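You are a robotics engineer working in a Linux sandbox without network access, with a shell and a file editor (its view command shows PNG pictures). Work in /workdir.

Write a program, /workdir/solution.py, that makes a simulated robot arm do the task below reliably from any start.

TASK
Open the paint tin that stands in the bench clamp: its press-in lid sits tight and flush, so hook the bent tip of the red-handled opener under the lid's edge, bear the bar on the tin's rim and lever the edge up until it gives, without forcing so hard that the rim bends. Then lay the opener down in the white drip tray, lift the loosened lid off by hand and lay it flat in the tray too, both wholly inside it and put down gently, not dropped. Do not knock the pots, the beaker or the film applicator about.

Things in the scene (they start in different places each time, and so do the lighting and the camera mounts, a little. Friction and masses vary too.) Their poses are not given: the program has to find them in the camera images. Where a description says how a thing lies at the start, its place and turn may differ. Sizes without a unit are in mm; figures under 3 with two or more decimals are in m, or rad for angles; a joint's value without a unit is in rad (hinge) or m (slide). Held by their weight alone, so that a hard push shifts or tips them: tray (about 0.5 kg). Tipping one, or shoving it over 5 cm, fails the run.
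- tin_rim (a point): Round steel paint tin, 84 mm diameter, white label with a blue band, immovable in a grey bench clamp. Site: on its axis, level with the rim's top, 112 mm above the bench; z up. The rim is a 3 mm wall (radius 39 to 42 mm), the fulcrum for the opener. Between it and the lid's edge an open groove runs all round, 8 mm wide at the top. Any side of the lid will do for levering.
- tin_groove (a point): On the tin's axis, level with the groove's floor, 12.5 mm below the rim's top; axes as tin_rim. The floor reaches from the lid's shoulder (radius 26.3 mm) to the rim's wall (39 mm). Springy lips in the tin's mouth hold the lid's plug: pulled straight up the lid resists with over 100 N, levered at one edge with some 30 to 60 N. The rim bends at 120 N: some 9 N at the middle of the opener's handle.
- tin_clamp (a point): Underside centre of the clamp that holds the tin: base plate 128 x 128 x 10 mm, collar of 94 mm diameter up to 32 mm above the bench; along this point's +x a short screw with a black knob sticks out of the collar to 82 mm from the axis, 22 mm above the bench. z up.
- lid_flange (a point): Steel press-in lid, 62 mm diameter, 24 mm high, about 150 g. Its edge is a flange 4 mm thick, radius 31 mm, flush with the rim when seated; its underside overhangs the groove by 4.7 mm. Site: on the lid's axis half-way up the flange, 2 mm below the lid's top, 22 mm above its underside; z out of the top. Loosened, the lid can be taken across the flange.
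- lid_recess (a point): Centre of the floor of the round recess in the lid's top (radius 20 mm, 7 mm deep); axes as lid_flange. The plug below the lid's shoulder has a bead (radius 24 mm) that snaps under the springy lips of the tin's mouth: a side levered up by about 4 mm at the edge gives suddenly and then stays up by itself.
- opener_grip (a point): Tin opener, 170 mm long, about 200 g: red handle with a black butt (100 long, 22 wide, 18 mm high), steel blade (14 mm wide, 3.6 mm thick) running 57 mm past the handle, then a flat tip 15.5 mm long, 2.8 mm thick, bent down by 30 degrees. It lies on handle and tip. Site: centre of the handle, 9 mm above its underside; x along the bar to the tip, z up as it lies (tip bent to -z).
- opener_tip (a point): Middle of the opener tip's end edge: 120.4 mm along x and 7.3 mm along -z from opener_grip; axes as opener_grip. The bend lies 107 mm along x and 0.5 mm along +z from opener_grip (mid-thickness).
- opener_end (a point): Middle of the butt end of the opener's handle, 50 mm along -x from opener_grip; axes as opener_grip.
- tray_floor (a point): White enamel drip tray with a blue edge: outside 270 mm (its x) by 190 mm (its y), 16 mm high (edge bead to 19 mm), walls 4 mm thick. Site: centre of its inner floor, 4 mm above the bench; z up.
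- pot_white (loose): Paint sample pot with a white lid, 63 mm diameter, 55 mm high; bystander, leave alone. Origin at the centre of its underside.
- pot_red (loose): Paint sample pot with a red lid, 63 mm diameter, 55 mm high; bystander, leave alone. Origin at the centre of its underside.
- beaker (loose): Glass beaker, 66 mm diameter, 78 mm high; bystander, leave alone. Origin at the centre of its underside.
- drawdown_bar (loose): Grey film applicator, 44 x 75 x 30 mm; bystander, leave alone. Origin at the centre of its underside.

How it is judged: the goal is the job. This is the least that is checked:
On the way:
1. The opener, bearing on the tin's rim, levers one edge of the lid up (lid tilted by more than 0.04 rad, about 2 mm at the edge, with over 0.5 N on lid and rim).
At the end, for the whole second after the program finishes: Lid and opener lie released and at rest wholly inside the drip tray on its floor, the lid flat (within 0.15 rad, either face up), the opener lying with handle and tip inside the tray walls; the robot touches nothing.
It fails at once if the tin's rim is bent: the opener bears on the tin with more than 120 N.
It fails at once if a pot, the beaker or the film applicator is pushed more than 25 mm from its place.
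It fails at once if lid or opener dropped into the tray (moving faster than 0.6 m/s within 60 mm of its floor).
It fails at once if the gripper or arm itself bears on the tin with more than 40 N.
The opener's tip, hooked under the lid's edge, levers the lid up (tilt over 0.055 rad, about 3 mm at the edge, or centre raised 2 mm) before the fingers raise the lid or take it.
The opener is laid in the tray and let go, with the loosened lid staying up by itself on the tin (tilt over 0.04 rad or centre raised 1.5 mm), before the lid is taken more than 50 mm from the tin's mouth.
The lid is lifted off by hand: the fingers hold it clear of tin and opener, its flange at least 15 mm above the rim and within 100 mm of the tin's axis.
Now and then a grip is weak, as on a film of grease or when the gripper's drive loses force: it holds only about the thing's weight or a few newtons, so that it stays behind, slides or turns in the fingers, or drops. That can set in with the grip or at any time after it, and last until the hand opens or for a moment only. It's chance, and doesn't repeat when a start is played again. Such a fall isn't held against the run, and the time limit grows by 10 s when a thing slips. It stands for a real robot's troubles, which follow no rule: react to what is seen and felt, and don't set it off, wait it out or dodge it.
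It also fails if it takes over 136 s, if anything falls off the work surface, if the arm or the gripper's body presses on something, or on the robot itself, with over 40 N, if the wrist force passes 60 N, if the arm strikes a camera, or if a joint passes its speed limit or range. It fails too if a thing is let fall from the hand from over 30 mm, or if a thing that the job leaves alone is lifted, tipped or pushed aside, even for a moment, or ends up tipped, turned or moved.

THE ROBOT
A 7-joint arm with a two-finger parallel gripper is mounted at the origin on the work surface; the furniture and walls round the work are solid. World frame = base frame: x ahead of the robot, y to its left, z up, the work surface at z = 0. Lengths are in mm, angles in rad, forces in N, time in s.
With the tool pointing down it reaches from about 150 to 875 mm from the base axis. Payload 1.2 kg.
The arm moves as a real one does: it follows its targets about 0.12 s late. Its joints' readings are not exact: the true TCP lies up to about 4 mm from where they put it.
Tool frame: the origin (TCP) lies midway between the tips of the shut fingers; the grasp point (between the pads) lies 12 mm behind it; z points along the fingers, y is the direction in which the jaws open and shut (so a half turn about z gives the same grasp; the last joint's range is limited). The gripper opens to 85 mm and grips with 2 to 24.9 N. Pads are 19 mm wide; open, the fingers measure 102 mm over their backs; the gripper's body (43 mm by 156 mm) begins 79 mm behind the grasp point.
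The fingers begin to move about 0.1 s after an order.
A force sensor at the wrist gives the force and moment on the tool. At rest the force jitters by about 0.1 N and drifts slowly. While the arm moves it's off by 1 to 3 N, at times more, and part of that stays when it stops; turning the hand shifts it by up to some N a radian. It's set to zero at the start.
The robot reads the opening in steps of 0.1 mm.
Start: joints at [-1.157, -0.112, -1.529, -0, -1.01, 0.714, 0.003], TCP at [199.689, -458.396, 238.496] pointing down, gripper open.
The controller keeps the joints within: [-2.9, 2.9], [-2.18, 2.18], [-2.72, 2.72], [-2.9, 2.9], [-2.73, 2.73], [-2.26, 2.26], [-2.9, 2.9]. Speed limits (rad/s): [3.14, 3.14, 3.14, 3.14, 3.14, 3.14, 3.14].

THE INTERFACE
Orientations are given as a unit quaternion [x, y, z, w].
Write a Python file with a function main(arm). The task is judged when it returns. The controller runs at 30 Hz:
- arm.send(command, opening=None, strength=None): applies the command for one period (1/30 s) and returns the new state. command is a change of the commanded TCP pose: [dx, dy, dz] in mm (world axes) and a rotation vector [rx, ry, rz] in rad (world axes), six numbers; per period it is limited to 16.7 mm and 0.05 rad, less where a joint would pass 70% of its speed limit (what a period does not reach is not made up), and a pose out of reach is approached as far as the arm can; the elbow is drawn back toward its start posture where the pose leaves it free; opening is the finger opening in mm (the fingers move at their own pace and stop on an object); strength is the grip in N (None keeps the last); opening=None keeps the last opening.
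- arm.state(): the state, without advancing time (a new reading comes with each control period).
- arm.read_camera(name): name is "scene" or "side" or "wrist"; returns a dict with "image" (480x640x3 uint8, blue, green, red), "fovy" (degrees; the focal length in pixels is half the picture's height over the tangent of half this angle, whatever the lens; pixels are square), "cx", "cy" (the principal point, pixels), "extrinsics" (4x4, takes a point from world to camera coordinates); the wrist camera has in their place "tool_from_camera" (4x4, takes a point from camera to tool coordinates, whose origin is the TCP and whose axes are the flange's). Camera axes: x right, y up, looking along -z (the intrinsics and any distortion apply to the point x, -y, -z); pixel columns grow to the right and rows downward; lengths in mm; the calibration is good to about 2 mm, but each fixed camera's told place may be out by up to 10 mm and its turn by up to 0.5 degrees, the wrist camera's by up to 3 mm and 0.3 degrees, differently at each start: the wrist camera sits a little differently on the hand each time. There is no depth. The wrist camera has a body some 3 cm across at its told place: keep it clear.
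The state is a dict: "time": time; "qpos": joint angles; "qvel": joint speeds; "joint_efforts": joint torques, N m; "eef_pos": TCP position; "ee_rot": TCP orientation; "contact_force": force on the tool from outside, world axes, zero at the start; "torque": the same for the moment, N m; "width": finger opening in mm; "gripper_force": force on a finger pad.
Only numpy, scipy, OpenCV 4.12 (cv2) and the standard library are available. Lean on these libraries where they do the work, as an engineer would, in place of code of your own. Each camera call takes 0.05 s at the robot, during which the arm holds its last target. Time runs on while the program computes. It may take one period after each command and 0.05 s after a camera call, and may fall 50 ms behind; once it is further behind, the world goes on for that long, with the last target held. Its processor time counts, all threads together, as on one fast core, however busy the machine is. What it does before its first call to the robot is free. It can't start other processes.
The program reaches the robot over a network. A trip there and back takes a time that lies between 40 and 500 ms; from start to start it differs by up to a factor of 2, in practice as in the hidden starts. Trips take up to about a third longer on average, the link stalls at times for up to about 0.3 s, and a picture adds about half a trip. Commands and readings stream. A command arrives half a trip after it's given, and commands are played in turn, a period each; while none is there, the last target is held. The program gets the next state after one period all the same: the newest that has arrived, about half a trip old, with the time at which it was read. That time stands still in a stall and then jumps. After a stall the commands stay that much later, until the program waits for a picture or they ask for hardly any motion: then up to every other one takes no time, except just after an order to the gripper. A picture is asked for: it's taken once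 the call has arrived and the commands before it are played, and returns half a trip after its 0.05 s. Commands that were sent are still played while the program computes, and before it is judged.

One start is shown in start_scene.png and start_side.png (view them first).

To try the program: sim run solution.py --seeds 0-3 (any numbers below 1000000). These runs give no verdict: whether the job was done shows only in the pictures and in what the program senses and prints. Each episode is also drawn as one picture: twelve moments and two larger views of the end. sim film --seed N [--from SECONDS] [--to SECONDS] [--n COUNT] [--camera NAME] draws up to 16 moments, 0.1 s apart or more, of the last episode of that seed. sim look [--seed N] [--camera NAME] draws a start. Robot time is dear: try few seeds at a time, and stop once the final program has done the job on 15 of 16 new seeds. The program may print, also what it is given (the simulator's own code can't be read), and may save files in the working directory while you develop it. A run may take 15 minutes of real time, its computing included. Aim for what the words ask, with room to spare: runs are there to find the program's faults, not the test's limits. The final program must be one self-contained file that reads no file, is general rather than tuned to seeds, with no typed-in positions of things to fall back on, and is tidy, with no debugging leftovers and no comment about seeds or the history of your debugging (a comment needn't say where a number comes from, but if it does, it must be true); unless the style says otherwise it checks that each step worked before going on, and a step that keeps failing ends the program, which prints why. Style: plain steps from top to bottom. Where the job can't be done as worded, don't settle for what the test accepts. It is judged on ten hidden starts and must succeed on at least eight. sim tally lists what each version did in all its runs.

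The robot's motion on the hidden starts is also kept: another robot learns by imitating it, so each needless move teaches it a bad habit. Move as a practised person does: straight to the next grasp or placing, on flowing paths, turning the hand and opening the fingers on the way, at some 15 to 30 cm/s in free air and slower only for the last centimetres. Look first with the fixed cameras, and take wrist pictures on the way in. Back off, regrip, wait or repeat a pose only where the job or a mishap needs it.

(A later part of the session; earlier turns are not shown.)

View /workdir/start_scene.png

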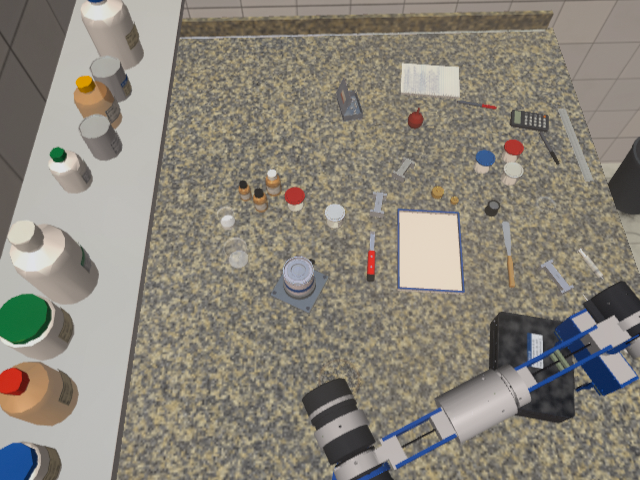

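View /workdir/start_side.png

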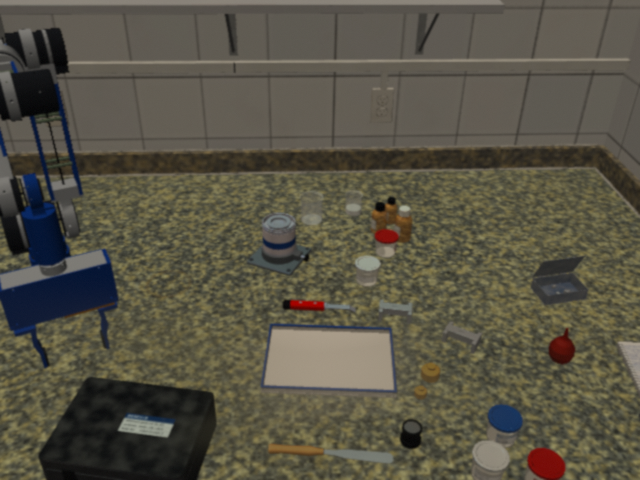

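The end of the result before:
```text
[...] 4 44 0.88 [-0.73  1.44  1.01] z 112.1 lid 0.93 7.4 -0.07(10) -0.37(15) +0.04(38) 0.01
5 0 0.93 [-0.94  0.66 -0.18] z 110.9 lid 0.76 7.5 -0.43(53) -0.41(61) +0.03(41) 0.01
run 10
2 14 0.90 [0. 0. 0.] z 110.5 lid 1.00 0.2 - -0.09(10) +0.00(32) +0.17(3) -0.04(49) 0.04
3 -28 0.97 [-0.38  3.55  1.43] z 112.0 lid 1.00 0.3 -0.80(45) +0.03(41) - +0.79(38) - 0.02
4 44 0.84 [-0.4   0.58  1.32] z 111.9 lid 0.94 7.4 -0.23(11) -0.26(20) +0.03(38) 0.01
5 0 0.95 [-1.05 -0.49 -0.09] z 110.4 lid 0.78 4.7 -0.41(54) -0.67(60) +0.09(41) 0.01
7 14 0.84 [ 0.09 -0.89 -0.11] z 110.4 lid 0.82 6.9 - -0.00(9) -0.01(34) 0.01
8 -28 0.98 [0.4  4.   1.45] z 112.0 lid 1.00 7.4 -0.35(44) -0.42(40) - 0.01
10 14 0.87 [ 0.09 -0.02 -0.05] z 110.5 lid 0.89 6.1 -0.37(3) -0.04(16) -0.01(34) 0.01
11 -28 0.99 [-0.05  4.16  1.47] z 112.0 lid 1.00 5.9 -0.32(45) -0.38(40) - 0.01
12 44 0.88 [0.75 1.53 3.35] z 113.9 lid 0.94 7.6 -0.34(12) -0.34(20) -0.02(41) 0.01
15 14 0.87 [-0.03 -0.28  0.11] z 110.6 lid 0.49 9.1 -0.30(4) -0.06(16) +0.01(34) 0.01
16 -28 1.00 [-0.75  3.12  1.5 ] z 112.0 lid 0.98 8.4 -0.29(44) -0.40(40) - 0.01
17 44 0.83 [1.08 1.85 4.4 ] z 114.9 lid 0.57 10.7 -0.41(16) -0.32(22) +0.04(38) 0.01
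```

```bash
cd /workdir; cat solution.py; cat t7.py; cat mk.py
```

```text
"""Open the paint tin with the opener, then lay opener and lid in the drip tray.

Lengths are in mm, angles in rad. A hand pose is (x, y, z, heading, lean): the wrist camera is on the
side the heading points to, and a positive lean points the fingers that way too.
"""
from types import SimpleNamespace

import cv2
import numpy as np
from scipy.ndimage import gaussian_filter1d, map_coordinates
from scipy.spatial.transform import Rotation

cv2.setNumThreads(1)
DEG = np.pi / 180
UP = np.array([0.0, 0.0, 1.0])

START = np.array([199.689, -458.396, 238.496, -1.16, 0.0])  # the arm's start pose
FREE_SPEED = 280.0                       # mm/s
FIRM, LIGHT = 24.9, 10.0                 # grip, N
WRIST_TURN = 2.82                        # usable range of the last joint
TRIES = 4

RIM_HEIGHT, BAND_HEIGHT, TRAY_FLOOR = 112.0, 66.0, 4.0
FULCRUM = 38.4                           # radius at which the flat tip's corners meet the rim's inner edge
TIP = np.array([121.1, 0.0, -6.1])       # upper edge of the tip's end, in the opener's frame
RIVETS = (26.6, -7.4)                    # along the opener's handle
GRASP = np.array([26.0, 0.0, 2.0])       # where the pads hold the handle
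GRASP_LEAN = 14 * DEG                    # keeps the tip in the wrist camera's sight
STEEP, SNUG, LEVERED = 42 * DEG, 20 * DEG, -30 * DEG   # pitch of the bar, tip down positive
PINCH_OPENING = 22.0
RIM_CLEARANCE = 1.3                      # of the fingertips over the rim as the camera places it
LEVER_FORCE = 7.0                        # N more at the wrist than at rest ends a stroke, to spare the rim
LOOSE = 5.8                              # a lid edge this far up has passed the lips


class Failure(Exception):
    """A step that cannot be made to work."""


# ---------------------------------------------------------------- geometry

def along(heading):
    return np.array([np.cos(heading), np.sin(heading), 0.0])


def azimuth(vector):
    return np.arctan2(vector[1], vector[0])


def span(vector):
    return np.hypot(vector[..., 0], vector[..., 1])


def wrap(angle, period=2 * np.pi):
    return (angle + period / 2) % period - period / 2


def turned(heading, pitch=0.0):
    return Rotation.from_euler("ZY", [heading, pitch]).as_matrix()


def hand_rot(heading, lean):
    return turned(heading, np.pi - lean)


def at_height(pose, z):
    return np.r_[pose[:2], z, pose[3:]]


def line(a, b, count):
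    """Points and tangents of a straight edge."""
    a, b = np.array(a, float), np.array(b, float)
    return np.linspace(a, b, count), np.tile((b - a) / np.linalg.norm(b - a), (count, 1))


def circle(radius, z, angles, sense=1):
    """Points and tangents of a round edge; sense is 1 if it is bright inside, -1 if outside."""
    cos, sin = np.cos(angles), np.sin(angles)
    return np.column_stack([radius * cos, radius * sin, z + 0 * cos]), sense * np.column_stack([-sin, cos, 0 * cos])


# ---------------------------------------------------------------- pictures

class View:
    """A picture with the pose of its camera."""

    def __init__(self, shot, rot, origin):
        self.image = shot["image"].astype(np.float32)
        self.grey = cv2.cvtColor(self.image, cv2.COLOR_BGR2GRAY)
        self.focal = 240 / np.tan(shot["fovy"] * DEG / 2)
        self.centre = np.array([shot["cx"], shot["cy"]])
        self.rot, self.origin = rot, origin

    def pixels(self, points):
        p = (points - self.origin) @ self.rot
        return self.centre + self.focal * p[..., :2] * [1, -1] / -p[..., 2:]

    def on_level(self, pixels, z):
        p = (pixels - self.centre) * [1, -1] / self.focal
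        rays = np.concatenate([p, -np.ones_like(p[..., :1])], -1) @ self.rot.T
        return self.origin + rays * (z - self.origin[2]) / rays[..., 2:]

    def redness(self):
        b, g, r = cv2.split(self.image)
        return (r - np.maximum(g, b)) / (r + 10)

    def blueness(self):
        b, g, r = cv2.split(self.image)
        return (b - r) / (b + 20)


def sample(channel, pixels):
    return map_coordinates(channel, [pixels[..., 1], pixels[..., 0]], order=1, mode="nearest")


def patches(mask, least):
    """The pixels of each connected patch of a mask."""
    count, labels, stats, _ = cv2.connectedComponentsWithStats(mask.astype(np.uint8))
    for i in range(1, count):
        x, y, w, h, area = stats[i]
        if area >= least:
            yield np.argwhere(labels[y:y + h, x:x + w] == i)[:, ::-1] + [x, y]


def footprint(points):
    """Centre, length, width and heading of the smallest rectangle round level points."""
    (x, y), (a, b), angle = cv2.minAreaRect(points[:, :2].astype(np.float32))
    return np.array([x, y, points[0, 2]]), max(a, b), min(a, b), (angle + 90 * (b > a)) * DEG


def spot_tray(view):
    """The tray by its blue edge: (centre of its floor, heading), or None."""
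    blue = view.blueness()
    for threshold in (0.25, 0.18, 0.12):
        for patch in patches(cv2.morphologyEx((blue > threshold).astype(np.uint8), cv2.MORPH_CLOSE, np.ones((3, 3))), 150):
            centre, length, width, heading = footprint(view.on_level(patch, 17))
            if abs(length - 272) < 25 and abs(width - 192) < 25:
                return np.r_[centre[:2], TRAY_FLOOR], wrap(heading, np.pi)
    return None


def spot_opener(view):
    """The opener by its red handle and black butt: (centre of the handle, heading), or None."""
    for patch in patches(view.redness() > 0.38, 60):
        points = view.on_level(patch, 14)
        centre, length, width, _ = footprint(points)
        if 66 < length < 104 and 14 < width < 42 and span(centre) < 850:
            axis = np.linalg.svd(points - points.mean(0), full_matrices=False)[2][0]
            beyond = np.outer(length / 2 + np.arange(4, 12), axis)
            if sample(view.grey, view.pixels(centre + beyond)).mean() < sample(view.grey, view.pixels(centre - beyond)).mean():
                axis = -axis
            return np.r_[centre[:2], 9] - 8 * axis, azimuth(axis)
    return None


def spot_tin(view):
    """The tin by its curved blue band below a bright top: centre of its rim, or None."""
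    blue = np.clip(view.blueness(), 0, 0.5)
    fronts = view.on_level(np.argwhere(blue > 0.13)[:, ::-1], BAND_HEIGHT)
    fronts = fronts[span(fronts) < 900]
    facing = azimuth((view.origin - fronts).T)[:, None] + np.linspace(-1.2, 1.2, 9)
    arcs = 42 * np.stack([np.cos(facing), np.sin(facing), 0 * facing], -1)
    axes = fronts - arcs[:, 4]
    tops = axes + (RIM_HEIGHT - BAND_HEIGHT) * UP
    on, above, below = (sample(blue, view.pixels(axes[:, None] + arcs + dz * UP)) for dz in (0, 24, -24))
    score = np.sort(on - np.maximum(above, below), 1)[:, :6].mean(1)
    score *= sample(view.grey, view.pixels(tops)) > 1.3 * sample(view.grey, view.pixels(fronts))
    return tops[score.argmax()] if len(score) and score.max() > 0.06 else None


def fit_pose(view, edges, rot, pos, spread, reaches, pivot=np.zeros(3), start=None):
    """Move a model from its expected pose (rot, pos) until its edges lie on those of the picture.

    edges: (channel, points, tangents) in the model's frame, the channel being brighter left of the tangent.
    spread: how far the pose may be out, along and about the model's axes through the pivot.
    reaches: how many pixels each round searches. start: an earlier fit to go on from.
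    Returns rot, pos and the share of edge points that were matched.
    """
    spread = np.array(spread, float)
    points, tangents = (np.vstack([edge[k] for edge in edges]) for k in (1, 2))
    cuts = np.cumsum([len(edge[1]) for edge in edges])[:-1]

    def place(x, p):
        return (Rotation.from_rotvec(x[3:] * spread[3:]).apply(p - pivot) + pivot + x[:3] * spread[:3]) @ rot.T + pos

    def misses(x):
        return np.sum((view.pixels(place(x, points)) - targets) * normals, axis=1)

    x = np.zeros(6)
    if start is not None:
        turn = rot.T @ start.rot
        x = np.r_[rot.T @ (start.pos - pos) + turn @ pivot - pivot, Rotation.from_matrix(turn).as_rotvec()] / spread
    for reach in reaches:
        pixels = view.pixels(place(x, points))
        ahead = view.pixels(place(x, points + 0.1 * tangents)) - pixels
        normals = ahead[:, ::-1] * [1, -1] / np.linalg.norm(ahead, axis=1, keepdims=True)
        steps = np.arange(-reach - 1, reach + 1.1, 0.5)
        probes = np.split(pixels[:, None] + steps[:, None] * normals[:, None], cuts)
        slopes = gaussian_filter1d(np.vstack([sample(edge[0], p) for edge, p in zip(edges, probes)]), 1.2, axis=1, order=1)
        peak = slopes[:, 1:-1].argmax(1) + 1
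        a, b, c = (slopes[np.arange(len(peak)), peak + k] for k in (-1, 0, 1))
        inside = np.all((pixels > 3) & (pixels < [636, 476]), axis=1)
        found = inside & (b > 1.5) & (b >= a) & (b >= c)
        targets = pixels + (steps[peak] + 0.25 * (a - c) / np.minimum(a - 2 * b + c, -1e-6))[:, None] * normals
        for _ in range(3):
            miss = misses(x)
            weight = found / (1 + (4 * miss / reach) ** 2) / max(1, reach / 3)
            slope = np.column_stack([misses(x + 0.01 * d) - miss for d in np.eye(6)]) / 0.01
            x = x - np.linalg.solve(slope.T @ (weight[:, None] * slope) + np.eye(6), slope.T @ (weight * miss) + x)
    share = np.sum(found & (np.abs(misses(x)) < 1.2)) / max(inside.sum(), 30)
    return SimpleNamespace(rot=rot @ Rotation.from_rotvec(x[3:] * spread[3:]).as_matrix(), pos=place(x, np.zeros(3)), share=share)


def calibrate_wrist(shot, width):
    """The wrist camera's pose on the hand, corrected by where it sees the blue fingertips."""
    told = shot["tool_from_camera"]
    view = View(shot, told[:3, :3], told[:3, 3])
    blue = np.maximum(view.image[..., 0] - view.image[..., 2], 0)
    edges = []
    for side in (1, -1):
        inner, outer = side * (width / 2 + 2.7), side * (width / 2 + 7.85)
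        for ends in ([(inner, -22), (inner, -2)], [(inner + side, 0), (outer - side, 0)], [(outer, -2), (outer, -22)]):
            edges.append((blue, *line(*[(-9.5, y, z) for y, z in ends[::side]], 15)))
    fingers = fit_pose(view, edges, np.eye(3), np.zeros(3), [2, 2, 2, 1e-6, 1e-6, 0.003], (16, 6, 3, 2))
    if fingers.share < 0.6:
        raise Failure("the wrist camera does not see the fingertips where they should be")
    return fingers.rot.T @ view.rot, fingers.rot.T @ (view.origin - fingers.pos)


def fit_opener(view, rot, pos, spread):
    """The opener's pose from its rivets, the blade's sides and the tip's end; the tip must point up the picture."""
    rivet, round_it = circle(3.05, 9.2, np.arange(16) * np.pi / 8)
    edges = [(view.image[..., 1], rivet + [x, 0, 0], round_it) for x in RIVETS]
    fit = fit_pose(view, edges, rot, pos, spread, (14, 8, 4, 2), GRASP)

    def pixel(point):
        return np.clip(view.pixels(fit.rot @ point + fit.pos).round().astype(int), 3, [636, 476])

    u, v = pixel([80, 0, 2.3])
    blade = -np.linalg.norm(view.image - view.image[v - 2:v + 3, u - 2:u + 3].mean((0, 1)), axis=2)
    edges += [(blade, *line((62, -6.7, 2.3), (104, -6.7, 2.3), 10)), (blade, *line((104, 6.7, 2.3), (62, 6.7, 2.3), 10))]
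    fit = fit_pose(view, edges, rot, pos, spread, (8, 4), GRASP, fit)

    # The tip is evenly coloured, so its end is the first change of colour met going up from its middle.
    v = pixel([114, 0, -1.8])[1]
    change = np.linalg.norm(view.image - view.image[v - 1:v + 2].mean(0), axis=2)
    change[v:] = 0
    change = np.maximum.accumulate(change[::-1])[::-1]
    end = line(TIP - [0, 5, 0], TIP + [0, 5, 0], 20)
    fit = fit_pose(view, edges + [(-np.minimum(change, 12), *end)], rot, pos, spread, (16, 6), GRASP, fit)
    return fit_pose(view, edges + [(-np.minimum(change, 50), *end)], rot, pos, spread, (1.5, 1.5), GRASP, fit)


def groove_edges(view, tin):
    """The edges of the tin's top that are in sight: three of the tin's own, then three of the seated lid."""
    eye = view.origin - tin
    angles = np.arange(120) * 3 * DEG
    borders = [(39.05, -12.5, 1), (38.9, -1.3, 1), (30.7, -0.3, -1), (30.8, -4, -1), (26.2, -12.5, -1)]   # of the bright floor
    wall_in_sight = eye[0] * np.cos(angles) + eye[1] * np.sin(angles) < 39 - 0.18 * eye[2]
    edges = [(view.grey, *circle(39.1, -1.8, angles[wall_in_sight], -1))]                                 # the rim above the dark wall
    for radius, z, sense in borders:
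        points, tangents = circle(radius, z, angles, sense)
        seen = np.ones(len(points), bool)
        for other_radius, other_z, other_sense in borders:
            crossing = eye + (points - eye) * (other_z - eye[2]) / (z - eye[2])
            seen &= other_sense * (other_radius - span(crossing)) > (-1e-6 if other_sense == sense else 1.5)
        edges.append((view.grey, points[seen], tangents[seen]))
    return edges


def search(view, edges, centre, reach):
    """The place within reach of centre, on its level, where most of the edges show."""
    points, tangents = (np.vstack([edge[k] for edge in edges])[::2] for k in (1, 2))
    grid = np.arange(-reach, reach + 0.1, 1.0)
    places = centre + np.stack(np.meshgrid(grid, grid, [0]), -1).reshape(-1, 1, 3)
    bright, dark = (sample(view.grey, view.pixels(places + points + s * np.cross(UP, tangents))) for s in (1, -1))
    return places[np.clip(bright - dark, -12, 12).sum(1).argmax(), 0]


def fit_tin(view, tin, reach, seated=True):
    """The centre of the rim, within reach of where it is expected; the lid's edges count only while it is seated."""
    edges = groove_edges(view, tin)[:6 if seated else 3]
    near = search(view, edges, tin, reach)
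    starts = [SimpleNamespace(rot=np.eye(3), pos=search(view, edges, near + dz * UP, 2)) for dz in (0, -2, 2)]
    spread = [reach / 3, reach / 3, min(reach / 3, 2.5), 0.003, 0.003, 1e-6]
    return max((fit_pose(view, edges, np.eye(3), tin, spread, (3, 2, 2), start=start) for start in starts), key=lambda fit: fit.share)


def fit_lid(view, guesses):
    """The pose of the lid's top, from the flange's edge and the recess's far wall: the best of several starts."""
    fits = []
    for rot, pos in guesses:
        eye = (view.origin - pos) @ rot
        near, far = azimuth(eye) + np.linspace(-1.3, 1.3, 40), azimuth(eye) + np.pi + np.linspace(-1.1, 1.1, 20)
        edges = [circle(20, -0.7, far, -1), circle(19.9, -7, far)]
        if span(eye) > 0.55 * eye[2]:       # from the side, the top shows against the dark shoulder
            edges += [circle(30.6, -0.7, near)]
        else:                               # from above, the outline shows against a bright floor
            edges += [circle(30.8, -3.5, near, -1), circle(30.7, -0.7, near + np.pi, -1)]
        fits.append(fit_pose(view, [(view.grey, *edge) for edge in edges], rot, pos, [1, 1, 1.5, 0.04, 0.04, 1e-6], (4, 3, 2)))
    return max(fits, key=lambda fit: fit.share)


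def lid_on_tin(view, tin, heading):
    """The lid's pose after levering along heading, with how far its highest edge stands above the rim."""
    lid = fit_lid(view, [(turned(heading, lift / 62), tin + lift / 2 * UP + lift / 5 * along(heading)) for lift in (0, 3, 6, 9)])
< truncated lines 307-505 >
...+ 8 * np.sin(GRASP_LEAN) * along(heading)
        grasp = np.r_[fingertips[:2], opener.pos[2] - 7.7 + 9.5 * np.sin(GRASP_LEAN), heading, GRASP_LEAN]
        robot.opening = 38 + 2 * aside
        robot.glide(at_height(grasp, grasp[2] + 45), 220)
        robot.glide(at_height(grasp, grasp[2] + 15), 160)
        robot.glide(grasp, 70)
        if robot.grasp(18, 27):
            hand = hand_rot(heading, GRASP_LEAN)
            return SimpleNamespace(rot=hand.T @ turned(heading), pos=hand.T @ (bench.opener[0] - grasp[:3]), home=grasp)
        robot.release(60)
    raise Failure("the fingers keep missing the opener's handle")


def lean_on_bar(held):
    return np.arctan2(held.rot[2, 0], -held.rot[0, 0])


def pose_for(held, point, place, heading, pitch):
    """The hand pose that brings a point of the held opener to a place, with the bar at this heading and pitch."""
    lean = lean_on_bar(held) - pitch
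    return np.r_[place - hand_rot(heading, lean) @ (held.rot @ point + held.pos), heading, lean]


def check_hold(robot, view, held):
    """Update the opener's pose in the hand from a picture; True if it still sits well enough to lever with."""
    rot, pos = robot.measured()
    fit = fit_opener(view, rot @ held.rot, rot @ held.pos + pos, [2, 1, 0.7, 0.01, 0.04, 0.02])
    if not robot.gap or fit.share < 0.65:
        return False
    held.rot, held.pos = rot.T @ fit.rot, rot.T @ (fit.pos - pos)
    slid = (np.array([0, 0, -8]) - held.pos) @ held.rot - GRASP
    return abs(lean_on_bar(held) - GRASP_LEAN) < 7 * DEG and abs(slid[0]) < 8 and abs(slid[2]) < 5.5


def lever_heading(tin):
    """Straight out from the base, where the arm is most exact, or turned as far as keeps it from folding up."""
    behind, least = 320, 255        # the wrist's distance from the tin at the end of the stroke, and from the base
    return azimuth(tin) + np.arccos(min(1, (span(tin) ** 2 + behind ** 2 - least ** 2) / (2 * span(tin) * behind)))


def tip_in_groove(pitch, depth):
    """Radius and height of the tip's end when it reaches depth past the rim's edge.

    A steep tip passes midway between rim and flange; a flatter one lies on the rim.
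    """
    slope = pitch + 30 * DEG
    play = max(0, (FULCRUM - 31) * np.sin(slope) - 4 * np.cos(slope) - 2.8)
    off_rim = 2.8 + play / 2
    return FULCRUM - off_rim * np.sin(slope) - depth * np.cos(slope), off_rim * np.cos(slope) - depth * np.sin(slope)


def lever_lid(robot, bench, held):
    """Hook the tip under the lid and lever its edge up; True if it gave. Ends with the tip clear of the tin."""
    heading = bench.heading = lever_heading(bench.tin)

    def tip_at(tin, radius, z, pitch):
        return pose_for(held, TIP, tin - radius * along(heading) + z * UP, heading, pitch)

    # Carry the opener to the tin and measure both.
    hover = tip_at(bench.tin, 42, 28, 0)
    share = np.clip((span(bench.tin - robot.pose[:3]) - 170) / 400, 0, 0.4)
    climb = at_height(robot.pose + share * (hover - robot.pose), hover[2])
    if not (robot.glide(at_height(robot.pose, 65), 220) and robot.glide(climb) and robot.glide(hover)):
        return False
    view = robot.look(0.4)
    if not check_hold(robot, view, held):
        return False
    first = fit_tin(view, bench.tin, 15, bench.seated)
    if first.share < 0.4:
        raise Failure("the wrist camera does not find the tin's groove")
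    bench.tin = first.pos
    bench.tray[2] = first.pos[2] - RIM_HEIGHT + TRAY_FLOOR

    # Tilt the bar over the groove and measure again.
    robot.glide(tip_at(first.pos, 35.5, 8, STEEP), 150, 0.9)
    view = robot.look()
    second = fit_tin(view, first.pos, 5, bench.seated)
    if not check_hold(robot, view, held) or second.share < 0.4:
        robot.glide(hover, 150)
        return False
    # The base joint overshoots on tiny moves, so only reach and height are corrected a second time.
    outward = turned(azimuth(first.pos))
    drift = outward @ ((second.pos - first.pos) @ outward * [1, 0, 1])

    def hooked(pitch, depth):
        return tip_at(first.pos + drift * (pitch - LEVERED) / (STEEP - LEVERED), *tip_in_groove(pitch, depth), pitch)

    # Dip into the groove, swing the tip under the flange and bear down on the rim.
    entry = hooked(STEEP, -4)
    stroke = [hooked(pitch, np.interp(pitch, [LEVERED, 0, SNUG, STEEP], [11.2, 11.0, 11.5, 8.0])) for pitch in np.linspace(STEEP, LEVERED, 21)]
    gave = robot.glide(entry, 30) and robot.glide(stroke[0], 25) and all(robot.glide(pose, 80, 0.47, LEVER_FORCE) for pose in stroke[1:])
    bench.seated = False
    if gave:
        view = robot.look(0.2)
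        lid = lid_on_tin(view, fit_tin(view, first.pos, 4, seated=False).pos, heading)
        gave = lid.share > 0.5 and lid.lift > LOOSE
        print(f"lid edge levered up by {lid.lift:.1f} mm")

    # Draw the tip out from under a raised lid, or else go back the way it came.
    if gave:
        robot.glide(hooked(-24 * DEG, 3), 40, 0.5)
        robot.glide(tip_at(first.pos, 54, 18, -14 * DEG), 130, 0.8)
    elif robot.gap:
        for pose in [pose for pose in stroke[::-1] if pose[4] < robot.pose[4]]:
            robot.glide(pose, 80, 0.6)
        robot.glide(entry, 30)
        robot.glide(hover, 150)
    return gave


def loosen_lid(robot, bench):
    """Pick up the opener and lever the lid, with a fresh grip after each failed try; returns the hold."""
    for _ in range(TRIES):
        held = pick_up_opener(robot, bench)
        if lever_lid(robot, bench, held):
            return held
        print("the opener slipped or the lid did not give: taking a fresh grip")
        lay_down(robot, held.home, 45)
    raise Failure("the lid does not give")


def lay_opener_in_tray(robot, bench, held):
    place = bench.tray + turned(bench.tray_heading) @ [-35, -42, 9.5]
    for _ in range(TRIES):
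        if lay_down(robot, pose_for(held, np.zeros(3), place, bench.tray_heading, 0), 40):
            bench.opener = place, bench.tray_heading
            return
        print("the opener slipped out on the way to the tray: fetching it")
        held = pick_up_opener(robot, bench)
        robot.glide(at_height(robot.pose, 135))
    raise Failure("the opener keeps slipping out on the way to the tray")


# ---------------------------------------------------------------- the lid

def look_at_tin(robot, bench):
    """Come over the levered side of the tin; returns the lid's pose, or None if it is not in the tin's mouth."""
    above = np.r_[bench.tin - 22 * along(bench.heading) + 45 * UP, bench.heading - np.pi / 2, 0]
    if robot.pose[2] < 120:
        robot.glide(at_height(robot.pose, max(robot.pose[2], 45)), 200)
    robot.opening = PINCH_OPENING
    share = 1 - 170 / max(span(bench.tin - robot.pose[:3]), 170)
    robot.glide(at_height(robot.pose + min(share, 0.5) * (above - robot.pose), 150))
    robot.glide(above)
    view = robot.look(0.4)
    tin = fit_tin(view, bench.tin, 6, seated=False)
    if tin.share > 0.4:
        bench.tin = tin.pos
    lid = lid_on_tin(view, bench.tin, bench.heading)
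    return lid if lid.share > 0.5 else None


def pinch_lid(robot, bench, lid):
    """Lift the lid by its raised side, one finger in the recess and one outside the flange.

    The fingers are too thick for the groove, and only there does the flange stand well above the rim.
    Returns the way from the fingertips to the middle of the lid's underside (ahead, left, up), or None.
    """
    downhill = azimuth(lid.rot[:, 2]) if span(lid.rot[:, 2]) > 0.04 else bench.heading
    heading = reachable(robot.pose[3] + wrap(downhill - np.pi / 2 - robot.pose[3], np.pi), lid.pos)
    ring = lid.pos - 24.3 * along(downhill) + 24.3 * span(lid.rot[:, 2]) * UP
    grasp = np.r_[ring[:2], bench.tin[2] + RIM_CLEARANCE, heading, 0]
    robot.glide(at_height(grasp, grasp[2] + 16), 110)
    robot.glide(grasp, 40)
    if robot.grasp(8, 17):
        grasp[:2] = robot.measured()[1][:2]     # the tin has drawn the hand into line
        if robot.glide(at_height(grasp, grasp[2] + 10), 35, force_limit=25) and robot.glide(at_height(grasp, grasp[2] + 44), 150):
            return 24.3 * along(downhill - heading) - (24 - (ring[2] - grasp[2])) * UP
    robot.release(PINCH_OPENING)
    robot.glide(at_height(grasp, grasp[2] + 44), 150)
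    return None


def lift_fallen_lid(robot, bench, place):
    """Take the lid across its width from bench or tray, either face up; returns the same as pinch_lid."""
    floor = bench.tray[2] - (0 if in_tray(bench, place, 0) else TRAY_FLOOR)
    if in_tray(bench, place, -60):
        heading = bench.tray_heading + np.pi / 2        # jaws along the opener and the long walls
    else:
        heading = azimuth(place - bench.tin)            # the gripper's flat side toward the tin
    over_plate = 10 if span(place - bench.tin) < 110 else 0
    grasp = np.r_[place[:2], floor + over_plate + 3, reachable(heading, place), 0]
    travel(robot, at_height(grasp, 150), 85)
    robot.glide(at_height(grasp, grasp[2] + 35), 200)
    if robot.glide(grasp, 30, force_limit=12) and robot.grasp(40, 66):
        return -3 * UP if robot.glide(at_height(grasp, 135), 200) else None
    robot.release(85)
    return None


def lid_lies_at(view, place):
    """Whether the picture shows the round outline of a lid lying flat, either face up, at about this place on the tray's floor."""
    outline = [(view.grey, *circle(30.8, 0, np.arange(60) * 6 * DEG, -1))]
    fits = [fit_pose(view, outline, np.eye(3), search(view, outline, place + z * UP, 15), [1, 1, 2, 0.02, 0.02, 1e-6], (4, 2)) for z in (22, 3)]
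    return max(fit.share for fit in fits) > 0.55


def lay_lid_in_tray(robot, bench):
    """Lift the lid off and lay it beside the opener. Returns a wrist picture of it there, or None if it is tight again."""
    place = bench.tray + turned(bench.tray_heading) @ [0, 30, 0]
    heading = bench.tray_heading - np.pi / 2
    on_tin = True
    for _ in range(TRIES + 1):
        lid = look_at_tin(robot, bench) if on_tin else None
        if lid is None:
            fallen = find_fallen_lid(robot, bench)
            if fallen is None and not on_tin:
                on_tin = True
                continue
            if fallen is None:
                raise Failure("the lid is neither in the tin's mouth nor to be seen on the bench")
            hold = lift_fallen_lid(robot, bench, fallen)
        elif lid.lift < 3.5:
            return None
        else:
            hold = pinch_lid(robot, bench, lid)
        if hold is not None and lay_down(robot, np.r_[place - turned(heading) @ hold + 0.5 * UP, heading, 0], robot.gap + 10):
            robot.glide(at_height(robot.pose, 130), 220)
            view = robot.look(0.1)
            if lid_lies_at(view, place):
                return view
        print("the lid did not get to its place in the tray: fetching it")
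        on_tin, robot.lost_at = lid is not None and hold is None, None
    raise Failure("the lid keeps getting away")


def check_opener(bench, view):
    seen = spot_opener(view)
    if not (seen and in_tray(bench, seen[0] + np.outer([-50, 121], along(seen[1])), 5)):
        raise Failure("the opener is not seen wholly inside the tray")


def main(arm):
    robot = Robot(arm)
    try:
        bench = survey(robot)
        for _ in range(2):
            held = loosen_lid(robot, bench)
            lay_opener_in_tray(robot, bench, held)
            view = lay_lid_in_tray(robot, bench)
            if view:
                break
            print("the lid has sunk back into the tin")
        else:
            raise Failure("the lid does not stay up")
        check_opener(bench, view)
        print("done: lid and opener lie in the tray")
    except Failure as reason:
        robot.stop()
        print("stopped:", reason)
import dev
from dev import *
from dbg import *
import pickle,sys,time,io,contextlib
np.set_printoptions(precision=2,suppress=True,linewidth=160)
dev._A[0]=SimpleNamespace(state=lambda:{'time':0})
for run in map(int,sys.argv[1:]):
  log,pics,D=pickle.load(open(f'data/run{run}.pkl','rb'));print('run',run)
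  with contextlib.redirect_stdout(io.StringIO()): r,o=calibrate_wrist(pics[1][1],pics[1][2]['width'])
  tin=spot_tin(Robot(SimpleNamespace(read_camera=lambda n:pics[0][1])).overview('scene'));first=True
  for i,(n,c,s) in enumerate(pics):
    if n!='wrist' or np.linalg.norm(s['eef_pos'][:2]-tin[:2])>160 or s['gripper_force']<1 and i<3: continue
    R=Rotation.from_quat(s['ee_rot']).as_matrix();v=View(c,R@r,R@o+s['eef_pos']);t=time.time()
    with contextlib.redirect_stdout(io.StringIO()):
      f=fit_tin(v,tin,18 if first else 5,i<4);st=stats(DBG[-1]);t=time.time()-t;l=lid_on_tin(v,f.pos,azimuth(tin))
    if first: tin=f.pos;first=False
    print(i,round(np.arcsin(-R[2,0])/DEG),f'{f.share:.2f}',(f.pos-tin)@turned(azimuth(tin)),f'z {f.pos[2]:.1f} lid {l.share:.2f} {l.lift:.1f}',st,round(t,2))
import sys
s=open('solution.py').read()
s=s.replace("    return SimpleNamespace(rot=rot @ Rotation.from_rotvec(x[3:]","    DBG.append((view, view.pixels(place(x, points)), targets, found, found & (np.abs(misses(x)) < 1.2), np.concatenate([np.full(len(e[1]), i) for i, e in enumerate(edges)]), misses(x)))\n    return SimpleNamespace(rot=rot @ Rotation.from_rotvec(x[3:]")
s=s.replace("    return max(fits, key=lambda fit: fit.share)","    _k=int(np.argmax([f.share for f in fits])); DBG[-len(fits):]=[DBG[-len(fits):][_k]]\n    return fits[_k]")
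s=s.replace("    return fit_pose(view, edges + [(-np.minimum(change, 50)","    del DBG[-3:]\n    return fit_pose(view, edges + [(-np.minimum(change, 50)")
s=s.replace('    return max((fit_pose(view, edges, np.eye(3), tin, spread, (3, 2, 2), start=start) for start in starts), key=lambda fit: fit.share)','    fits=[fit_pose(view, edges, np.eye(3), tin, spread, (3, 2, 2), start=start) for start in starts]; _k=int(np.argmax([f.share for f in fits])); DBG[-3:]=[DBG[-3:][_k]]; return fits[_k]')
s+='''
DBG=[]
def _tr(name,fmt):
    f=globals()[name]
    def g(*a,**k):
        r=f(*a,**k); print(f"  [{_A[0].state()['time']:.1f}]",name,fmt(r,a)); return r
    globals()[name]=g
_A=[None]
_tr('calibrate_wrist',lambda r,a:r[1]-a[0]['tool_from_camera'][:3,3])
_tr('fit_opener',lambda r,a:f'{r.share:.2f} {(r.pos-a[2])@a[1]} tip {(r.rot@TIP+r.pos-a[1]@TIP-a[2])@a[1]}')
_tr('lid_lies_at',lambda r,a:r)
_tr('find_fallen_lid',lambda r,a:r)
_tr('pick_up_opener',lambda r,a:f"home {r.home} shift {a[1].shift} q {_A[0].state()['qpos']}")
_tr('check_hold',lambda r,a:f"{r} lean {lean_on_bar(a[2])/DEG:.1f} pads {(np.array([0,0,-8])-a[2].pos)@a[2].rot}")
_tr('fit_tin',lambda r,a:f"{r.share:.2f} {(r.pos-a[1])@turned(azimuth(r.pos))} r {span(r.pos):.1f} z {r.pos[2]:.1f}")
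_tr('lid_on_tin',lambda r,a:f"{r.share:.2f} lift {r.lift:.1f} {(r.pos-a[1])@turned(a[2])} {r.rot[:,2]@turned(a[2])}")
'''
w=open('wrap.py').read().replace("a=_Arm(arm)","a=_Arm(arm); _A[0]=a")
if len(sys.argv)>1: w+=open(sys.argv[1]).read()
open('dev.py','w').write(s+w)
```

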